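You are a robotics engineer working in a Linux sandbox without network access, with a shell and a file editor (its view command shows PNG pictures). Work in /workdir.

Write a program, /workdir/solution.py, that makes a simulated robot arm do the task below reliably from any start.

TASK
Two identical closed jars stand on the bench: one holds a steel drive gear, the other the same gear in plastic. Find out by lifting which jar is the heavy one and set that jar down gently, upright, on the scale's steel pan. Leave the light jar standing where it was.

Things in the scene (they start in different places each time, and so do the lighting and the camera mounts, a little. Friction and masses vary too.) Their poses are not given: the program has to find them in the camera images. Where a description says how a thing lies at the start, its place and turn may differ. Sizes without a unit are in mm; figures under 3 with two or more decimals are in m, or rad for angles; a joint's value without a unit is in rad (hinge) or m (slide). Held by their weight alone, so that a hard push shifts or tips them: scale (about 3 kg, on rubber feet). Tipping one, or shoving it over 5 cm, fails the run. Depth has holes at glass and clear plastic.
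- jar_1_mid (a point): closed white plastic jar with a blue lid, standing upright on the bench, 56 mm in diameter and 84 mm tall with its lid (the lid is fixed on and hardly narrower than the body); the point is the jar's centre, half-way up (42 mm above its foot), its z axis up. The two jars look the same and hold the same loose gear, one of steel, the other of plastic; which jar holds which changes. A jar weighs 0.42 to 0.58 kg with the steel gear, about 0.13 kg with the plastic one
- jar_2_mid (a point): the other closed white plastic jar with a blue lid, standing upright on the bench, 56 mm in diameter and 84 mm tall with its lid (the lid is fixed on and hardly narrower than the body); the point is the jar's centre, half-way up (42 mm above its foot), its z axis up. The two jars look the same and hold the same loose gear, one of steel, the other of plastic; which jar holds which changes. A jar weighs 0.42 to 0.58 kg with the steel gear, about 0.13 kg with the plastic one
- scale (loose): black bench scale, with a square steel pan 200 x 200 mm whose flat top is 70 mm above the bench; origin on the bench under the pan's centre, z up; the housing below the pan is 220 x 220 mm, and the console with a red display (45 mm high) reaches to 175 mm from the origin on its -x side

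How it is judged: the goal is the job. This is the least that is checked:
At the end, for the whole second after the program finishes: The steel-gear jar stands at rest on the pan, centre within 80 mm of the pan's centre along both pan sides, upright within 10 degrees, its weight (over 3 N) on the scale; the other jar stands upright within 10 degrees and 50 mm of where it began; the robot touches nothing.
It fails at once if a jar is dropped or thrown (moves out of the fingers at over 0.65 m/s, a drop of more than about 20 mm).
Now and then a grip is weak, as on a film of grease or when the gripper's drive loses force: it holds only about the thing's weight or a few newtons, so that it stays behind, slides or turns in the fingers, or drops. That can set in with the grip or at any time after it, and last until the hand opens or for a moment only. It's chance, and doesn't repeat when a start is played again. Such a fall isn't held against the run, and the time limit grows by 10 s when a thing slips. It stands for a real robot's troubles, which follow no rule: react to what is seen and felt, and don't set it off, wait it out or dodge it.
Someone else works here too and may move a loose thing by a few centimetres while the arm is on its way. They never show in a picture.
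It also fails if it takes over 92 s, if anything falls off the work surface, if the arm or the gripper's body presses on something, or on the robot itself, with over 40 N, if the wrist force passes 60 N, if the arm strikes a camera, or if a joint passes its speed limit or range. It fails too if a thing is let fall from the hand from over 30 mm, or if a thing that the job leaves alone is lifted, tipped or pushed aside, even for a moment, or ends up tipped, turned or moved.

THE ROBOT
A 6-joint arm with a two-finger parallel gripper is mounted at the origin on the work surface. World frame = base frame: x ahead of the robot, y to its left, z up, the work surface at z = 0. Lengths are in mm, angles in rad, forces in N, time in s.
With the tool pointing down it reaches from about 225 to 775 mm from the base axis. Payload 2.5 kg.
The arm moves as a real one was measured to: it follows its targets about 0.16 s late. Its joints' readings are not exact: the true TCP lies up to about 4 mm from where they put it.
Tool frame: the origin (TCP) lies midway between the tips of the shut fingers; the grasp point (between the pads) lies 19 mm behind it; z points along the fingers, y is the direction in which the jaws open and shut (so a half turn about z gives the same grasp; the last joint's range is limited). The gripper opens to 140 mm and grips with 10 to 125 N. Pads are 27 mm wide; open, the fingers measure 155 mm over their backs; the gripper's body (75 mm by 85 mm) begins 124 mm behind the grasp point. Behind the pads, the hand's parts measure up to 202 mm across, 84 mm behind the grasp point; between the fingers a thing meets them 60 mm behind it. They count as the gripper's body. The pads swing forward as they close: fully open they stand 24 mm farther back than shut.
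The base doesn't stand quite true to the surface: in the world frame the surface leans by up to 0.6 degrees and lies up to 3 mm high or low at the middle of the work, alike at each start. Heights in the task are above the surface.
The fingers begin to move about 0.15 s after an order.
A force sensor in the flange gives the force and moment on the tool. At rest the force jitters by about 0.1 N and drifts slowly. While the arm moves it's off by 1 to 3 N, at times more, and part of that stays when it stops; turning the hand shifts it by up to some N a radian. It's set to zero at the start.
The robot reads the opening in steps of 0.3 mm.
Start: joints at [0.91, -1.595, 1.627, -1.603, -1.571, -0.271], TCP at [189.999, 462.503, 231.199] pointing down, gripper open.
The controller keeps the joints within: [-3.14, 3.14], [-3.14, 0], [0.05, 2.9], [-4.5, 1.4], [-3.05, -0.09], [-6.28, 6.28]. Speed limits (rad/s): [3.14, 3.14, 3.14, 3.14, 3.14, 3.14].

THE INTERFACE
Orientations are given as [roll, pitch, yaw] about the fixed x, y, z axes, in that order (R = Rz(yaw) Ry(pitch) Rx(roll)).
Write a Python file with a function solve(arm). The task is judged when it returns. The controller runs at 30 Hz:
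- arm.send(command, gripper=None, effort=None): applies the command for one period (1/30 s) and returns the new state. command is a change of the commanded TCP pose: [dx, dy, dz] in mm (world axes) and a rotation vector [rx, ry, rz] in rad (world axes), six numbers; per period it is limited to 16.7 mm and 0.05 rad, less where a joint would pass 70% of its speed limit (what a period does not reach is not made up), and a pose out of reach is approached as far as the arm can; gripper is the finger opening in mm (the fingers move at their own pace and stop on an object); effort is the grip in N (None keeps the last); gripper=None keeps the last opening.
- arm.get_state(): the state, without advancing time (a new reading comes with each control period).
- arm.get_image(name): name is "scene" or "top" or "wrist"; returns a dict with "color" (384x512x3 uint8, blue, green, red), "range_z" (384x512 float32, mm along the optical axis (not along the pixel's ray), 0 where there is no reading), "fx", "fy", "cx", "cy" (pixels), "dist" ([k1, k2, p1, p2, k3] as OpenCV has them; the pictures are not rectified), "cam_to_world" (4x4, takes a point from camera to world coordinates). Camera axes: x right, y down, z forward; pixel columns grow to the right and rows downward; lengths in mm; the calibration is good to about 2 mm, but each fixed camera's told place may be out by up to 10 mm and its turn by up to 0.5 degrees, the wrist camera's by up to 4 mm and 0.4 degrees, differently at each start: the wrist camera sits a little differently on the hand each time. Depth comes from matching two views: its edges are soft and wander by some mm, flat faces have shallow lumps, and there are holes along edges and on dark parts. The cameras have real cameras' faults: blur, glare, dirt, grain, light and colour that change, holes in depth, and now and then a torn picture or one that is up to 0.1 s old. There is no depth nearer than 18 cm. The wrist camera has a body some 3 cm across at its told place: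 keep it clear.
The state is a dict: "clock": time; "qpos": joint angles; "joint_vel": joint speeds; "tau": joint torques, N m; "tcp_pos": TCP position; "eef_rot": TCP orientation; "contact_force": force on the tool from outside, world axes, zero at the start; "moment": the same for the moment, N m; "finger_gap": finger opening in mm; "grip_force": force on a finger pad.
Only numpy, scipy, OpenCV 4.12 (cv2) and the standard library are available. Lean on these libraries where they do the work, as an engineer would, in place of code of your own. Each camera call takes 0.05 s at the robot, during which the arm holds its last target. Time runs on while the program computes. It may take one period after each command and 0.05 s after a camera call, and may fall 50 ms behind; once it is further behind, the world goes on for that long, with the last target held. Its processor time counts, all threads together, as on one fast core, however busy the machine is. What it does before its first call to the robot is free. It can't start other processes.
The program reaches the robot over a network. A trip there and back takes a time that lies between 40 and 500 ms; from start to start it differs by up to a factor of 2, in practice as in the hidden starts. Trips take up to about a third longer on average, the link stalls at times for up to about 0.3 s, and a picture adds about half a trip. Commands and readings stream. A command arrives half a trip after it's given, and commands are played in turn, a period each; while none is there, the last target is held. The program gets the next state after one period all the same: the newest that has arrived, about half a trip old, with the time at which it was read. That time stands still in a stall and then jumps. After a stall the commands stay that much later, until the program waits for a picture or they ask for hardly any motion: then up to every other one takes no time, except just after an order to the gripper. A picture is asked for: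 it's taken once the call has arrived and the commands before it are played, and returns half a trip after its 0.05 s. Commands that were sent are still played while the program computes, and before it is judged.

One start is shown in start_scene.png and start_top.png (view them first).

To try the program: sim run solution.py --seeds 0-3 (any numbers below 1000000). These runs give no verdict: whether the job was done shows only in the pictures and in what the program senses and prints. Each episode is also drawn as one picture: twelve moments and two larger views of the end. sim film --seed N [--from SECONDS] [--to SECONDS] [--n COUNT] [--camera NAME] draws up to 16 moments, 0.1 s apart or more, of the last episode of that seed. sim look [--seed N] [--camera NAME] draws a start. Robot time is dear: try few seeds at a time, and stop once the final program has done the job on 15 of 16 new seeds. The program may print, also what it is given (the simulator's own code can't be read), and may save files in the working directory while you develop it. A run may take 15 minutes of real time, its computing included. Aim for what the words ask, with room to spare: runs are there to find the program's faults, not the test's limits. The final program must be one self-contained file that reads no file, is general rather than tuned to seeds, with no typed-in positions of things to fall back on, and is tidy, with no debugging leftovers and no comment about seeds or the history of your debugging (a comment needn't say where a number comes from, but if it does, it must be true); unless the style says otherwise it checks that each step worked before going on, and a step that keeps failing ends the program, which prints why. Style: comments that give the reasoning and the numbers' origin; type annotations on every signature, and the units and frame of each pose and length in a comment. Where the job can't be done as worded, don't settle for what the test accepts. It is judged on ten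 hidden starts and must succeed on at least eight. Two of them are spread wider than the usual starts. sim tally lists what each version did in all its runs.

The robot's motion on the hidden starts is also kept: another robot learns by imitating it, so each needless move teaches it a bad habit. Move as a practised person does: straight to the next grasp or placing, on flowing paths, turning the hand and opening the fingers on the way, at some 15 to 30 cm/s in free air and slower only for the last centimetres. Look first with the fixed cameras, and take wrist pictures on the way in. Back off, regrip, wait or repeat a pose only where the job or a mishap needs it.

View /workdir/start_scene.png

View /workdir/start_top.png

```bash
cd /workdir; ls -la; sim --help; sim run --help; sim look --help; sim film --help; python3 -V; nproc
```

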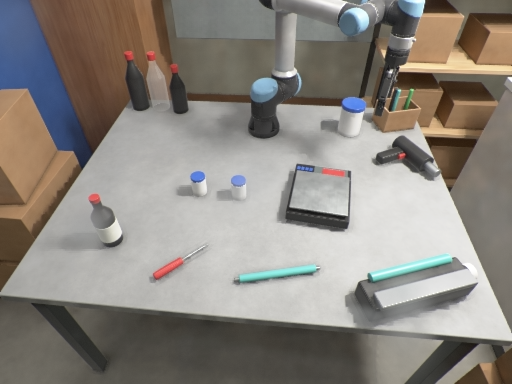

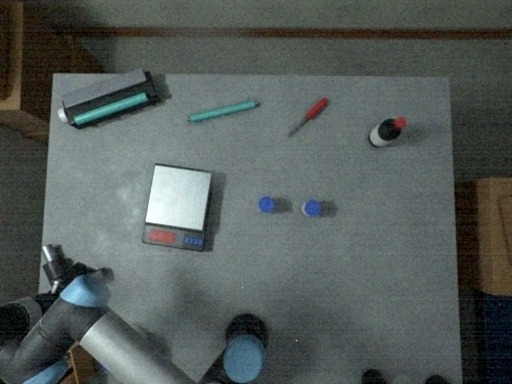

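```text
total 536
drwxr-xr-x  3 agent agent   4096 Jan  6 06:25 .
drwxr-xr-x 23 root  root    4096 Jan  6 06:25 ..
drwxr-xr-x  2 agent agent   4096 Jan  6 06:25 pics
-rw-r--r--  1 agent agent 226079 Jan  1  1970 start_scene.png
-rw-r--r--  1 agent agent 303949 Jan  1  1970 start_top.png
usage: sim [-h] {run,look,film,tally} ...

positional arguments:
  {run,look,film,tally}

options:
  -h, --help            show this help message and exit
usage: sim run [-h] [--seeds SEEDS] [--film] program

positional arguments:
  program

options:
  -h, --help     show this help message and exit
  --seeds SEEDS
  --film
usage: sim look [-h] [--seed SEED] [--camera CAMERA]

options:
  -h, --help       show this help message and exit
  --seed SEED
  --camera CAMERA
usage: sim film [-h] [--seed SEED] [--from START] [--to STOP] [--n N]
                [--camera CAMERA]

options:
  -h, --help       show this help message and exit
  --seed SEED
  --from START
  --to STOP
  --n N
  --camera CAMERA
Python 3.13.15
4
```

```bash
cd /workdir; mkdir -p data; cat > cap.py <<'E'
import pickle, time, numpy as np, os
def solve(arm):
    d={}
    s=arm.get_state(); print(s)
    for n in ("top","scene","wrist"):
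        d[n]=arm.get_image(n); print(n,arm.get_state()["clock"])
    d["top2"]=arm.get_image("top"); d["scene2"]=arm.get_image("scene")
    d["state"]=s
    k=len(os.listdir("data"))
    pickle.dump(d,open(f"data/s{k}.pkl","wb"))
    for n in ("top","scene","wrist"):
        print(n,{k:v for k,v in d[n].items() if k not in("color","range_z")})
E
sim run cap.py --seeds 0-0; ls data pics; sim look --seed 1; sim tally
```

```text
seed 0: ran (2.94 s)
  peaks (forces smoothed over 0.04 s; joint_speed as a share of its limit): {'wrist_N': 0.05, 'joint_speed': 0.0}
  printed:
    {'clock': 0.0, 'qpos': array([ 0.909696, -1.5945  ,  1.6272  , -1.6035  , -1.5708  , -0.271308]), 'joint_vel': array([ 6.87873643e-04, -1.52216486e-04,  1.49485706e-04, -1.01721146e-03,
           -4.70569874e-04, -4.39071156e-05]), 'tau': array([ 1.19611910e-01, -2.24798903e+01, -2.37055102e+01, -2.63989374e+00,
            1.53555850e-02,  1.97222023e-03]), 'tcp_pos': array([190.00083836, 462.50203922, 231.1988611 ]), 'eef_rot': array([ 3.14158813e+00, -2.55445470e-06,  1.18100400e+00]), 'contact_force': array([0., 0., 0.]), 'moment': array([-4.89134793e-05, -6.88228280e-04,  4.16316444e-04]), 'grip_force': 0.0, 'finger_gap': 140.119}
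    top 0.225
    scene 0.5583
    wrist 0.8917
    top {'fx': 338.336, 'fy': 338.336, 'cx': 255.5, 'cy': 191.5, 'dist': array([-0.05,  0.06,  0.  ,  0.  ,  0.  ]), 'cam_to_world': array([[-1.02047131e-02, -9.94982608e-01,  9.95262496e-02,
             4.06392459e+02],
           [-9.99926676e-01,  9.50488357e-03, -7.50325662e-03,
            -1.90518864e+01],
           [ 6.51962442e-03, -9.95955206e-02, -9.95006647e-01,
             1.19136275e+03],
           [ 0.00000000e+00,  0.00000000e+00,  0.00000000e+00,
             1.00000000e+00]])}
    scene {'fx': 349.00800000000004, 'fy': 348.10400000000004, 'cx': 247.98000000000002, 'cy': 193.44400000000002, 'dist': array([-0.05142,  0.05377, -0.00019,  0.00067, -0.01749]), 'cam_to_world': array([[-9.66860963e-02,  7.09793115e-01, -6.97743172e-01,
             1.39026218e+03],
           [ 9.95307373e-01,  7.16803889e-02, -6.50011922e-02,
             7.28456447e+01],
           [ 3.87710325e-03, -7.00753635e-01, -7.13392817e-01,
             9.61344645e+02],
           [ 0.00000000e+00,  0.00000000e+00,  0.00000000e+00,
             1.00000000e+00]])}
    wrist {'fx': 315.0, 'fy': 314.56, 'cx': 258.204, 'cy': 193.02, 'dist': array([-0.05506,  0.06144, -0.00035,  0.00123, -0.02112]), 'cam_to_world': array([[ 9.25069459e-01, -3.71974330e-01, -7.66915579e-02,
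             2.20723519e+02],
           [-3.79797389e-01, -9.05659495e-01, -1.88506821e-01,
             5.23243216e+02],
           [ 6.63260787e-04,  2.03509156e-01, -9.79072818e-01,
             4.55872685e+02],
           [ 0.00000000e+00,  0.00000000e+00,  0.00000000e+00,
             1.00000000e+00]])}
1 run
data:
s0.pkl

pics:
picture: /workdir/pics/look_1.png
version 1, cap.py: 1 runs, on seeds 0; peak wrist force 0 N, highest fall 0 mm, largest shift of a thing to be left alone 0 mm
The program as it stands hasn't run.
```

View /workdir/pics/look_1.png

```bash
cd /workdir; sed -i '/print/d' cap.py; cat > cap.py <<'E'
import pickle, numpy as np, os
def solve(arm):
    d={}
    s=arm.get_state()
    for n in ("top","scene","wrist"):
        d[n]=arm.get_image(n)
    d["state"]=s
    print(arm.get_state()["clock"], s["qpos"])
    k=len(os.listdir("data"))
    pickle.dump(d,open(f"data/s{k}_{int(abs(d['top']['cam_to_world'][0,3])*100)}.pkl","wb"))
E
sim run cap.py --seeds 1-7; ls data pics
```

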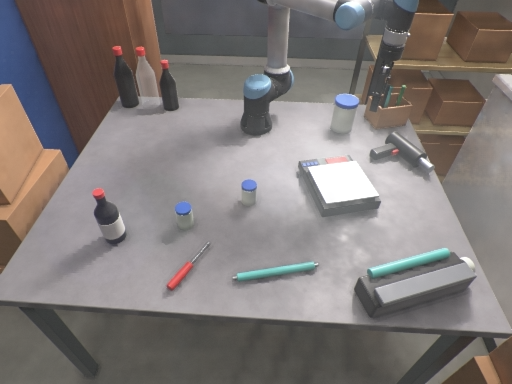

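```text
seed 1: ran (2.28 s)
  peaks (forces smoothed over 0.04 s; joint_speed as a share of its limit): {'wrist_N': 0.05, 'joint_speed': 0.0}
  printed:
    0.8917 [ 0.909696 -1.5945    1.6272   -1.6035   -1.5708   -0.271296]
seed 2: ran (2.59 s)
  peaks (forces smoothed over 0.04 s; joint_speed as a share of its limit): {'wrist_N': 0.05, 'joint_speed': 0.0}
  printed:
    1.1583 [ 0.909708 -1.5945    1.6272   -1.6035   -1.5708   -0.271296]
seed 3: ran (2.69 s)
  peaks (forces smoothed over 0.04 s; joint_speed as a share of its limit): {'wrist_N': 0.05, 'joint_speed': 0.0}
  printed:
    1.2583 [ 0.909696 -1.5945    1.6272   -1.6035   -1.5708   -0.271296]
seed 4: ran (2.37 s)
  peaks (forces smoothed over 0.04 s; joint_speed as a share of its limit): {'wrist_N': 0.05, 'joint_speed': 0.0}
  printed:
    0.9667 [ 0.909696 -1.5945    1.6272   -1.6035   -1.5708   -0.271296]
seed 5: ran (2.59 s)
  peaks (forces smoothed over 0.04 s; joint_speed as a share of its limit): {'wrist_N': 0.05, 'joint_speed': 0.0}
  printed:
    1.1667 [ 0.909696 -1.5945    1.6272   -1.6035   -1.5708   -0.271296]
seed 6: ran (2.39 s)
  peaks (forces smoothed over 0.04 s; joint_speed as a share of its limit): {'wrist_N': 0.05, 'joint_speed': 0.0}
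  printed:
    0.9833 [ 0.909696 -1.5945    1.6272   -1.6035   -1.5708   -0.271296]
seed 7: ran (2.52 s)
  peaks (forces smoothed over 0.04 s; joint_speed as a share of its limit): {'wrist_N': 0.05, 'joint_speed': 0.0}
  printed:
    1.1 [ 0.909696 -1.5945    1.6272   -1.6035   -1.5708   -0.271296]
7 run
data:
s0.pkl
s1_38386.pkl
s2_38573.pkl
s3_41132.pkl
s4_39876.pkl
s5_39593.pkl
s6_42131.pkl
s7_37971.pkl

pics:
look_1.png
```

```bash
cd /workdir; cat > view.py <<'E'
import pickle,glob,cv2,numpy as np
def cloud(im):
    K=np.array([[im['fx'],0,im['cx']],[0,im['fy'],im['cy']],[0,0,1]])
    u,v=np.meshgrid(np.arange(512),np.arange(384))
    n=cv2.undistortPoints(np.stack([u,v],-1).reshape(-1,1,2).astype(np.float64),K,np.array(im['dist'])).reshape(384,512,2)
    z=im['range_z']; P=np.dstack([n*z[...,None],z]); T=im['cam_to_world']
    return P@T[:3,:3].T+T[:3,3]
def hm(im):
    P=cloud(im); h=cv2.applyColorMap(np.clip((P[...,2]+20)*2,0,255).astype(np.uint8),cv2.COLORMAP_TURBO); h[im['range_z']==0]=0; return h
if __name__=="__main__":
  D=[pickle.load(open(f,'rb')) for f in sorted(glob.glob('data/s*.pkl'))]
  for n in('top','scene'):
    rows=[np.hstack([D[i][n]['color'],hm(D[i][n]),D[i+1][n]['color'],hm(D[i+1][n])]) for i in range(0,8,2)]
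    cv2.imwrite(f'pics/{n}.png',np.vstack(rows))
  cv2.imwrite('pics/wrist.png',np.hstack([D[0]['wrist']['color'],hm(D[0]['wrist'])]))
E
python3 view.py
```

View /workdir/pics/top.png

View /workdir/pics/scene.png

View /workdir/pics/wrist.png

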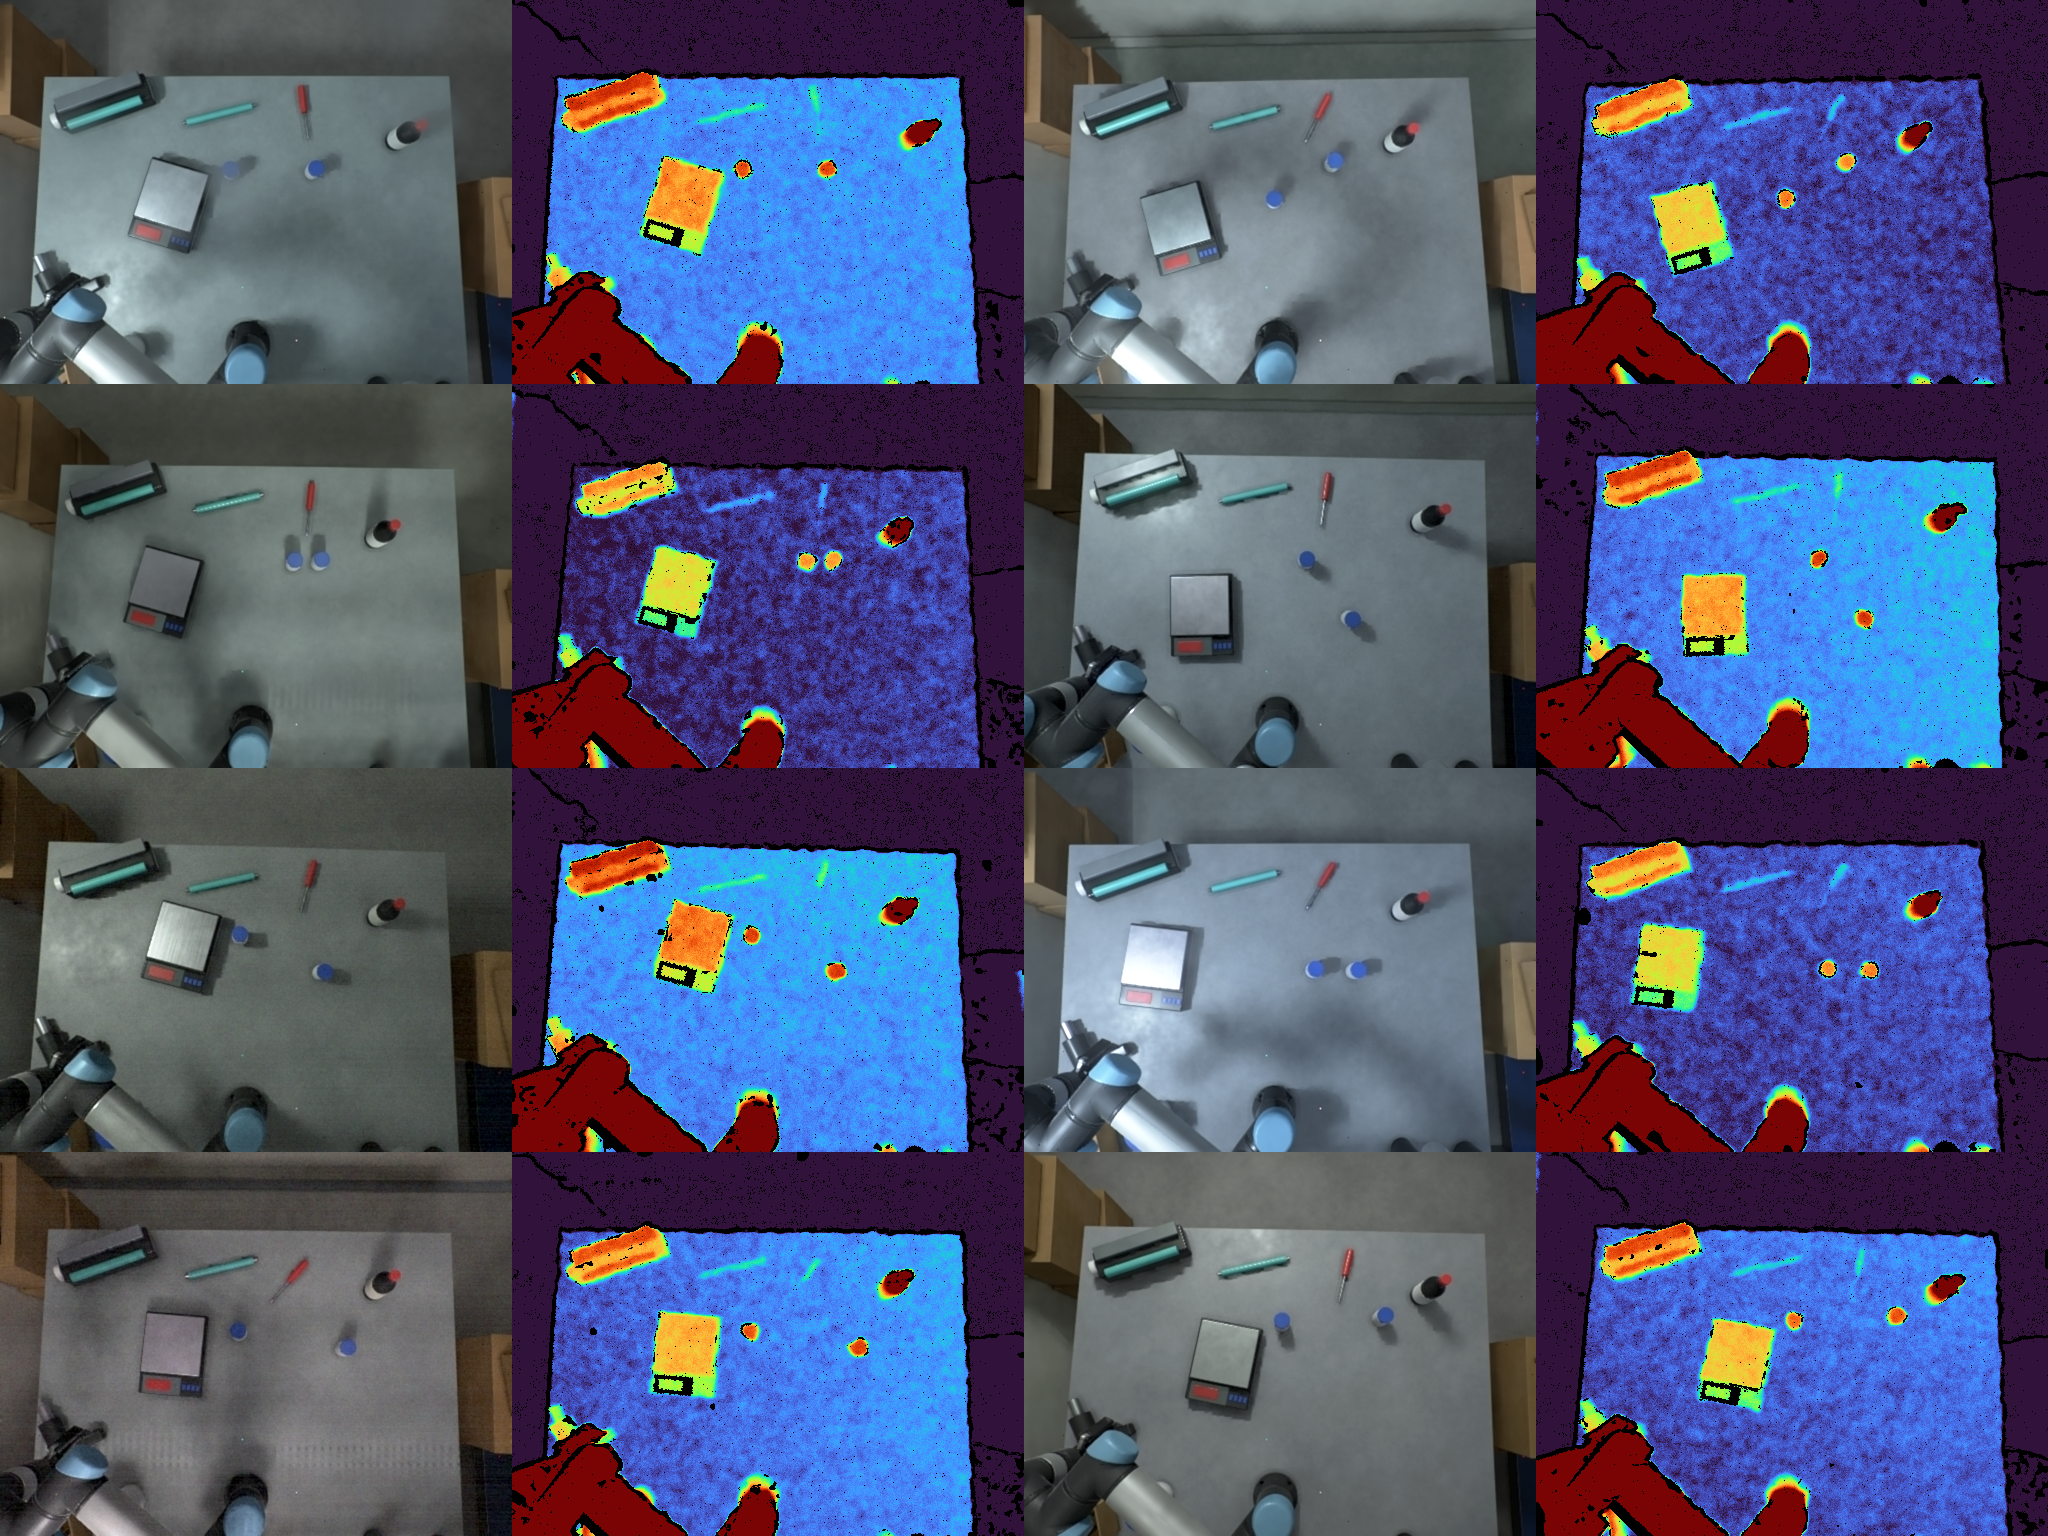

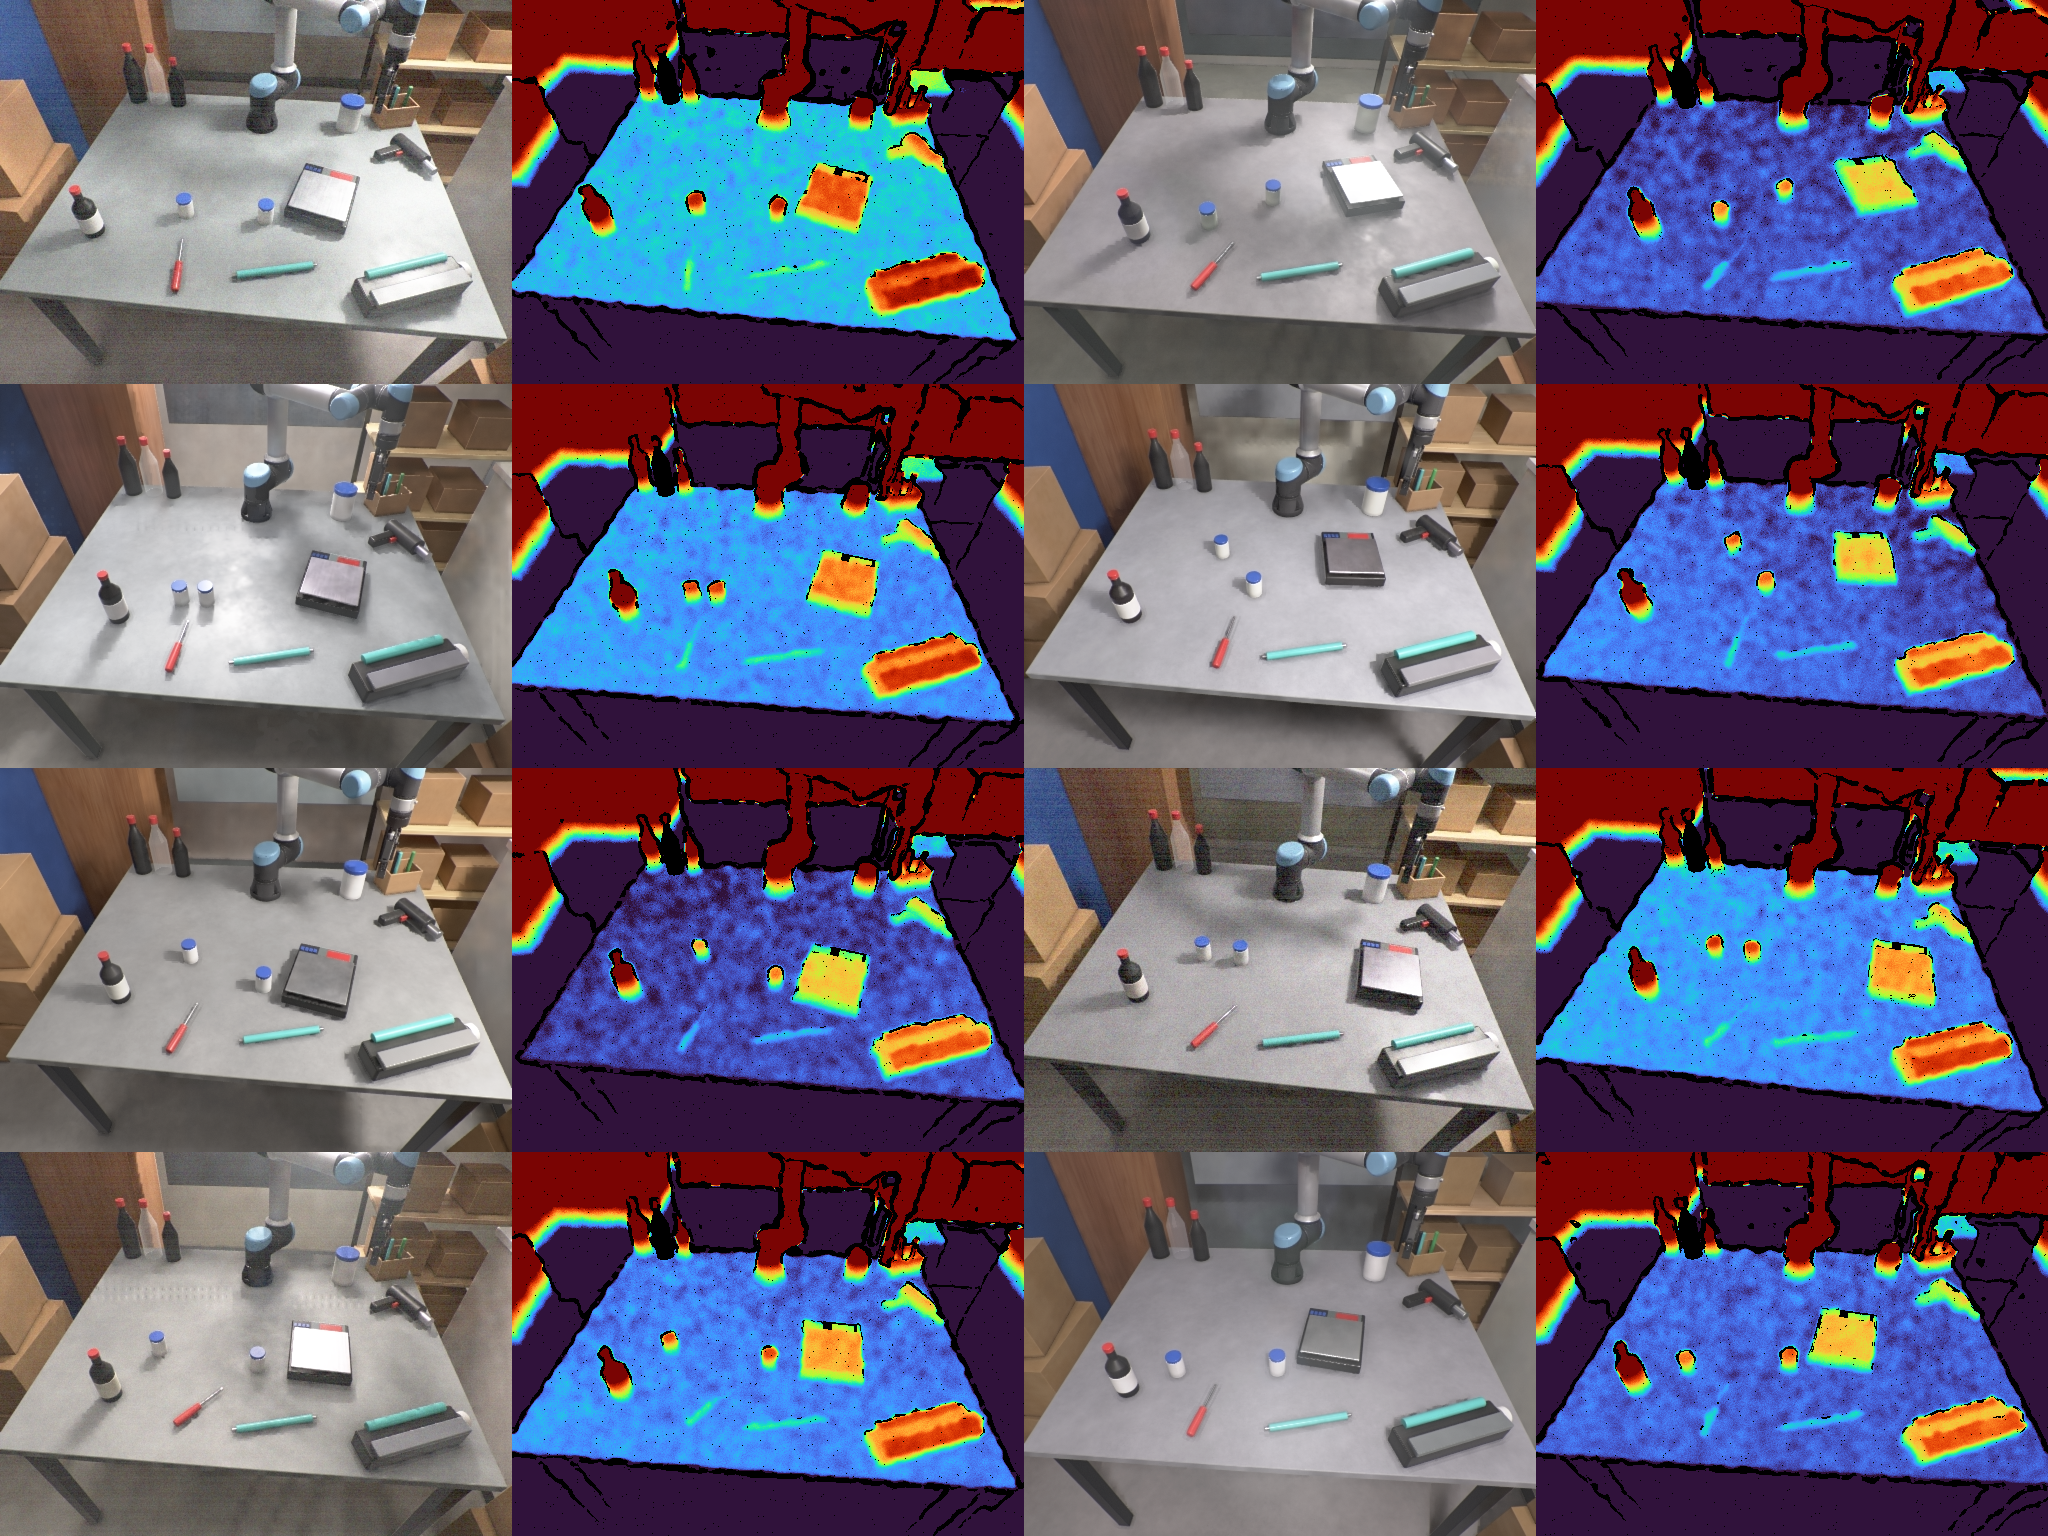

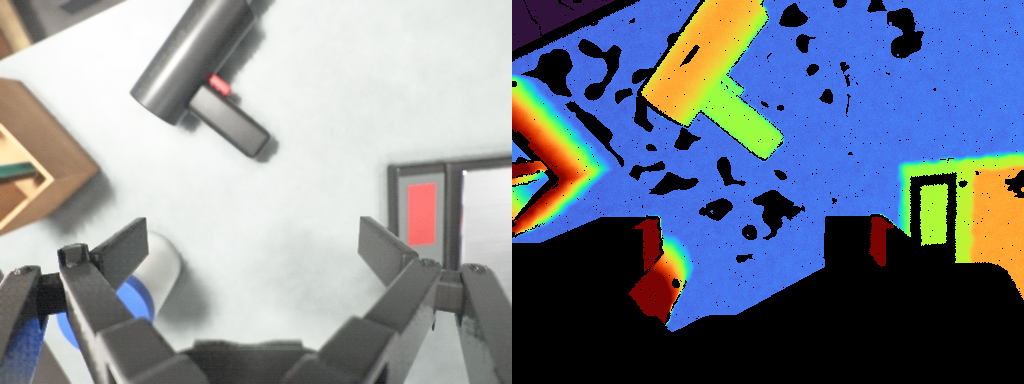

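```bash
cd /workdir; cat > p1.py <<'E'
import pickle,glob,cv2,numpy as np,time
from view import cloud
D=[pickle.load(open(f,'rb')) for f in sorted(glob.glob('data/s*.pkl'))]
for d in D:
  for n in('top','scene'):
    im=d[n];P=cloud(im);ok=im['range_z']>0
    Q=P[ok];Q=Q[(np.hypot(Q[:,0],Q[:,1])<850)&(Q[:,0]>100)&(abs(Q[:,2])<40)][::7]
    A=np.c_[Q[:,:2],np.ones(len(Q))];k=np.ones(len(Q),bool)
    for t in(15,10,8):
        c=np.linalg.lstsq(A[k],Q[k,2],rcond=None)[0];k=abs(A@c-Q[:,2])<t
    h=P[...,2]-P[...,:2]@c[:2]-c[2]
    m=(ok&(h>58)&(h<260)&(P[...,0]>-50)&(P[...,0]<1000)&(abs(P[...,1])<700)).astype(np.uint8)
    N,L=cv2.connectedComponents(m)
    print(n,c.round(3),'sd',np.std((A@c-Q[:,2])[k]).round(1))
    for i in range(1,N):
        s=L==i
        if s.sum()<40: continue
        r=cv2.minAreaRect(P[s][:,:2].astype(np.float32))
        if n=='top' or np.hypot(*r[0])<800 and r[0][0]>300: print('   ',s.sum(),np.round(r[0]),np.round(r[1]),np.percentile(h[s],[25,50,90,99]).round(),np.median(im['color'][s],0))
E
python3 p1.py
```

```text
top [ 0.004 -0.003  1.467] sd 3.2
    3125 [836. 512.] [132. 350.] [71. 80. 90. 93.] [112. 108.  90.]
    575 [ 704. -535.] [74. 83.] [106. 136. 197. 211.] [61. 59. 54.]
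    3516 [512. 255.] [204. 209.] [67. 69. 74. 77.] [171. 163. 146.]
    184 [ 593. -228.] [47. 53.] [74. 80. 85. 88.] [148.  82.  54.]
    167 [598.  55.] [50. 45.] [74. 79. 85. 87.] [139. 107.  87.]
    226 [241. 672.] [58. 51.] [63. 68. 74. 83.] [76. 72. 63.]
    2252 [16. 27.] [130. 186.] [171. 218. 235. 240.] [135. 112.  78.]
    46 [-39. 562.] [27. 51.] [ 95.  98. 107. 130.] [ 73.   91.5 102.5]
scene [-1.0000e-03  2.0000e-03  1.3624e+01] sd 3.2
    2267 [488. 261.] [206. 233.] [66. 69. 73. 75.] [240. 239. 241.]
    200 [ 577. -231.] [78. 49.] [70. 78. 85. 87.] [212.5 134.5 106. ]
    181 [575.  56.] [47. 73.] [71. 78. 85. 87.] [225. 144. 108.]
top [ 2.0000e-03  4.0000e-03 -1.1359e+01] sd 3.3
    2977 [822. 525.] [136. 353.] [72. 81. 90. 94.] [135. 127. 105.]
    481 [ 697. -434.] [ 64. 102.] [102. 138. 197. 213.] [66. 63. 59.]
    192 [ 613. -201.] [47. 57.] [72. 80. 86. 88.] [183. 107.  71.]
    3331 [427. 349.] [209. 206.] [67. 70. 74. 77.] [165. 157. 137.]
    201 [485.  11.] [48. 55.] [78. 84. 89. 91.] [179. 101.  66.]
    199 [227. 672.] [63. 58.] [63. 66. 71. 80.] [76. 71. 64.]
    2148 [ 6. 33.] [111. 171.] [182. 223. 236. 240.] [141. 115.  78.]
scene [ 5.0000e-03  0.0000e+00 -1.1341e+01] sd 3.2
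    1973 [429. 334.] [218. 202.] [66. 68. 72. 76.] [255. 255. 255.]
    150 [488.  -4.] [47. 71.] [68. 77. 85. 87.] [201.  134.  111.5]
    195 [ 616. -212.] [51. 70.] [70. 78. 84. 87.] [199. 129. 100.]
top [ 2.0000e-03 -4.0000e-03 -1.5207e+01] sd 3.3
    2728 [829. 515.] [133. 353.] [71. 80. 90. 95.] [72. 72. 61.]
    437 [ 661. -436.] [72. 62.] [108. 140. 203. 211.] [42. 45. 53.]
    3277 [494. 306.] [210. 214.] [68. 70. 75. 78.] [101.  99.  95.]
    200 [ 575. -232.] [48. 61.] [77. 82. 86. 88.] [158. 105.  78.]
    199 [ 567. -142.] [52. 53.] [75. 82. 87. 89.] [156. 105.  79.]
    210 [231. 672.] [67. 52.] [63. 66. 73. 85.] [34.5 37.  34. ]
    2015 [ 6. 21.] [111. 169.] [190. 226. 236. 242.] [133. 117.  83.]
    48 [-39. 562.] [15. 44.] [ 84.  93. 115. 135.] [35. 52. 62.]
scene [-0.000e+00 -4.000e-03  5.292e+00] sd 3.3
    2275 [478. 312.] [212. 232.] [68. 70. 74. 77.] [188. 178. 187.]
    674 [ 620. -482.] [206.  72.] [100. 128. 180. 206.] [63.  61.5 66. ]
    140 [ 574. -235.] [56. 43.] [70. 77. 82. 85.] [239.5 178.5 160.5]
    165 [ 568. -146.] [61. 48.] [69. 78. 83. 87.] [253. 228. 221.]
top [ 2.000e-03 -1.000e-02  2.608e+00] sd 3.2
    2949 [829. 503.] [133. 349.] [72. 81. 92. 96.] [174. 169. 138.]
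    505 [ 695. -509.] [77. 71.] [104. 137. 196. 210.] [36. 33. 33.]
    172 [559. -92.] [41. 57.] [74. 82. 87. 89.] [131.   71.   44.5]
    3331 [387. 264.] [205. 206.] [66. 69. 73. 76.] [148. 141. 131.]
    196 [ 357. -255.] [53. 50.] [74. 81. 86. 91.] [124.5  67.   44. ]
    229 [244. 615.] [ 63. 151.] [ 64.  69.  74. 122.] [46. 44. 38.]
    2263 [ 8. 15.] [115. 175.] [180. 222. 234. 238.] [128. 107.  72.]
scene [ 8.000e-03 -8.000e-03 -9.232e+00] sd 3.2
    142 [ 355. -247.] [63. 57.] [71. 80. 88. 92.] [186.  107.   81.5]
    1832 [385. 269.] [220. 206.] [66. 69. 74. 78.] [129. 125. 133.]
    182 [552. -92.] [68. 50.] [69. 77. 84. 86.] [203. 119.  92.]
top [ 0.009 -0.003  1.389] sd 3.2
    2969 [838. 514.] [128. 347.] [72. 81. 90. 94.] [109. 115.  81.]
    543 [ 703. -474.] [ 80. 102.] [109. 137. 197. 212.] [31. 34. 37.]
    3218 [599. 227.] [204. 208.] [68. 70. 74. 78.] [166. 173. 162.]
    174 [605.  32.] [49. 45.] [74. 79. 84. 87.] [130.   75.5  53. ]
    220 [ 486. -261.] [48. 64.] [75. 80. 85. 88.] [111.5  62.   42. ]
    238 [244. 641.] [63. 99.] [ 65.  70.  76. 110.] [43. 47. 42.]
    2164 [15. 34.] [112. 183.] [191. 224. 236. 241.] [92. 81. 55.]
scene [ 6.0000e-03  3.0000e-03 -1.3241e+01] sd 3.3
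    123 [ 468. -258.] [57. 46.] [68. 74. 83. 85.] [203. 120.  95.]
    2543 [571. 234.] [206. 226.] [67. 69. 73. 77.] [138. 139. 142.]
    160 [591.  40.] [65. 38.] [71. 79. 86. 89.] [212. 122.  94.]
top [ 5.0000e-03 -4.0000e-03 -1.2436e+01] sd 3.2
    3079 [832. 512.] [131. 350.] [71. 80. 90. 95.] [149. 133. 107.]
    572 [ 688. -486.] [ 74. 116.] [104. 137. 188. 209.] [65. 56. 52.]
    3272 [518. 398.] [205. 210.] [67. 69. 73. 76.] [251. 234. 220.]
    165 [ 475. -145.] [45. 48.] [74. 81. 85. 88.] [197. 101.  66.]
    172 [ 467. -290.] [52. 46.] [76. 83. 87. 90.] [196.  99.  65.]
    262 [232. 668.] [72. 54.] [64. 68. 74. 79.] [106.   91.5  77.5]
    2274 [ 8. 23.] [176. 116.] [181. 223. 236. 240.] [184. 145. 100.]
scene [ 1.000e-03 -7.000e-03  3.542e+00] sd 3.2
    166 [ 462. -297.] [81. 49.] [68. 78. 87. 89.] [198.5 123.   98. ]
    169 [ 475. -149.] [70. 52.] [67. 77. 84. 86.] [205. 125.  95.]
    2362 [514. 392.] [204. 220.] [67. 69. 73. 75.] [227. 222. 230.]
top [ 0.006 -0.011 -3.47 ] sd 3.2
    2965 [826. 510.] [130. 348.] [71. 80. 90. 94.] [82. 78. 67.]
    508 [ 729. -458.] [73. 88.] [104. 139. 196. 209.] [46.  45.  50.5]
    3310 [510. 252.] [202. 210.] [67. 69. 73. 76.] [127. 118. 126.]
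    171 [559.  29.] [52. 47.] [73. 82. 87. 89.] [105.  56.  42.]
    216 [ 510. -341.] [50. 59.] [75. 82. 87. 90.] [142.5  84.   71. ]
    240 [218. 657.] [69. 52.] [64. 68. 74. 85.] [36. 34. 36.]
    1887 [ 9. 18.] [111. 170.] [188. 224. 235. 239.] [112.  91.  70.]
    67 [ 33. 347.] [73. 65.] [ 63.  73. 117. 188.] [83. 83. 85.]
scene [ 8.000e-03 -3.000e-03 -3.718e+00] sd 3.3
    2272 [514. 253.] [201. 221.] [66. 69. 73. 76.] [255. 255. 255.]
    136 [ 518. -338.] [58. 44.] [67. 76. 85. 88.] [200.5 136.  116. ]
    168 [564.  33.] [55. 63.] [70. 79. 86. 88.] [228. 197. 196.]
top [ 1.000e-02 -5.000e-03 -9.963e+00] sd 3.2
    2934 [827. 513.] [132. 349.] [72. 82. 91. 95.] [103. 106.  81.]
    557 [ 726. -525.] [ 67. 133.] [104. 138. 194. 210.] [32. 32. 35.]
    215 [ 619. -360.] [54. 57.] [75. 82. 87. 90.] [141.  80.  54.]
    179 [591.  -9.] [48. 51.] [74. 81. 85. 87.] [153.  89.  64.]
    3455 [472. 181.] [206. 211.] [67. 69. 73. 77.] [135. 140. 131.]
    172 [232. 635.] [54. 96.] [ 62.  66.  73. 132.] [42. 44. 42.]
    2187 [ 7. 17.] [113. 171.] [180. 221. 235. 238.] [129. 112.  79.]
    40 [-19. 524.] [ 17. 113.] [ 98. 102. 149. 237.] [37. 59. 71.]
scene [-1.000e-03 -3.000e-03 -4.715e+00] sd 3.1
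    2203 [450. 195.] [202. 232.] [67. 69. 73. 76.] [135. 134. 136.]
    202 [580.  -2.] [47. 56.] [74. 81. 89. 92.] [206. 125. 103.]
    178 [ 598. -357.] [74. 46.] [71. 78. 83. 85.] [194. 109.  83.]
```

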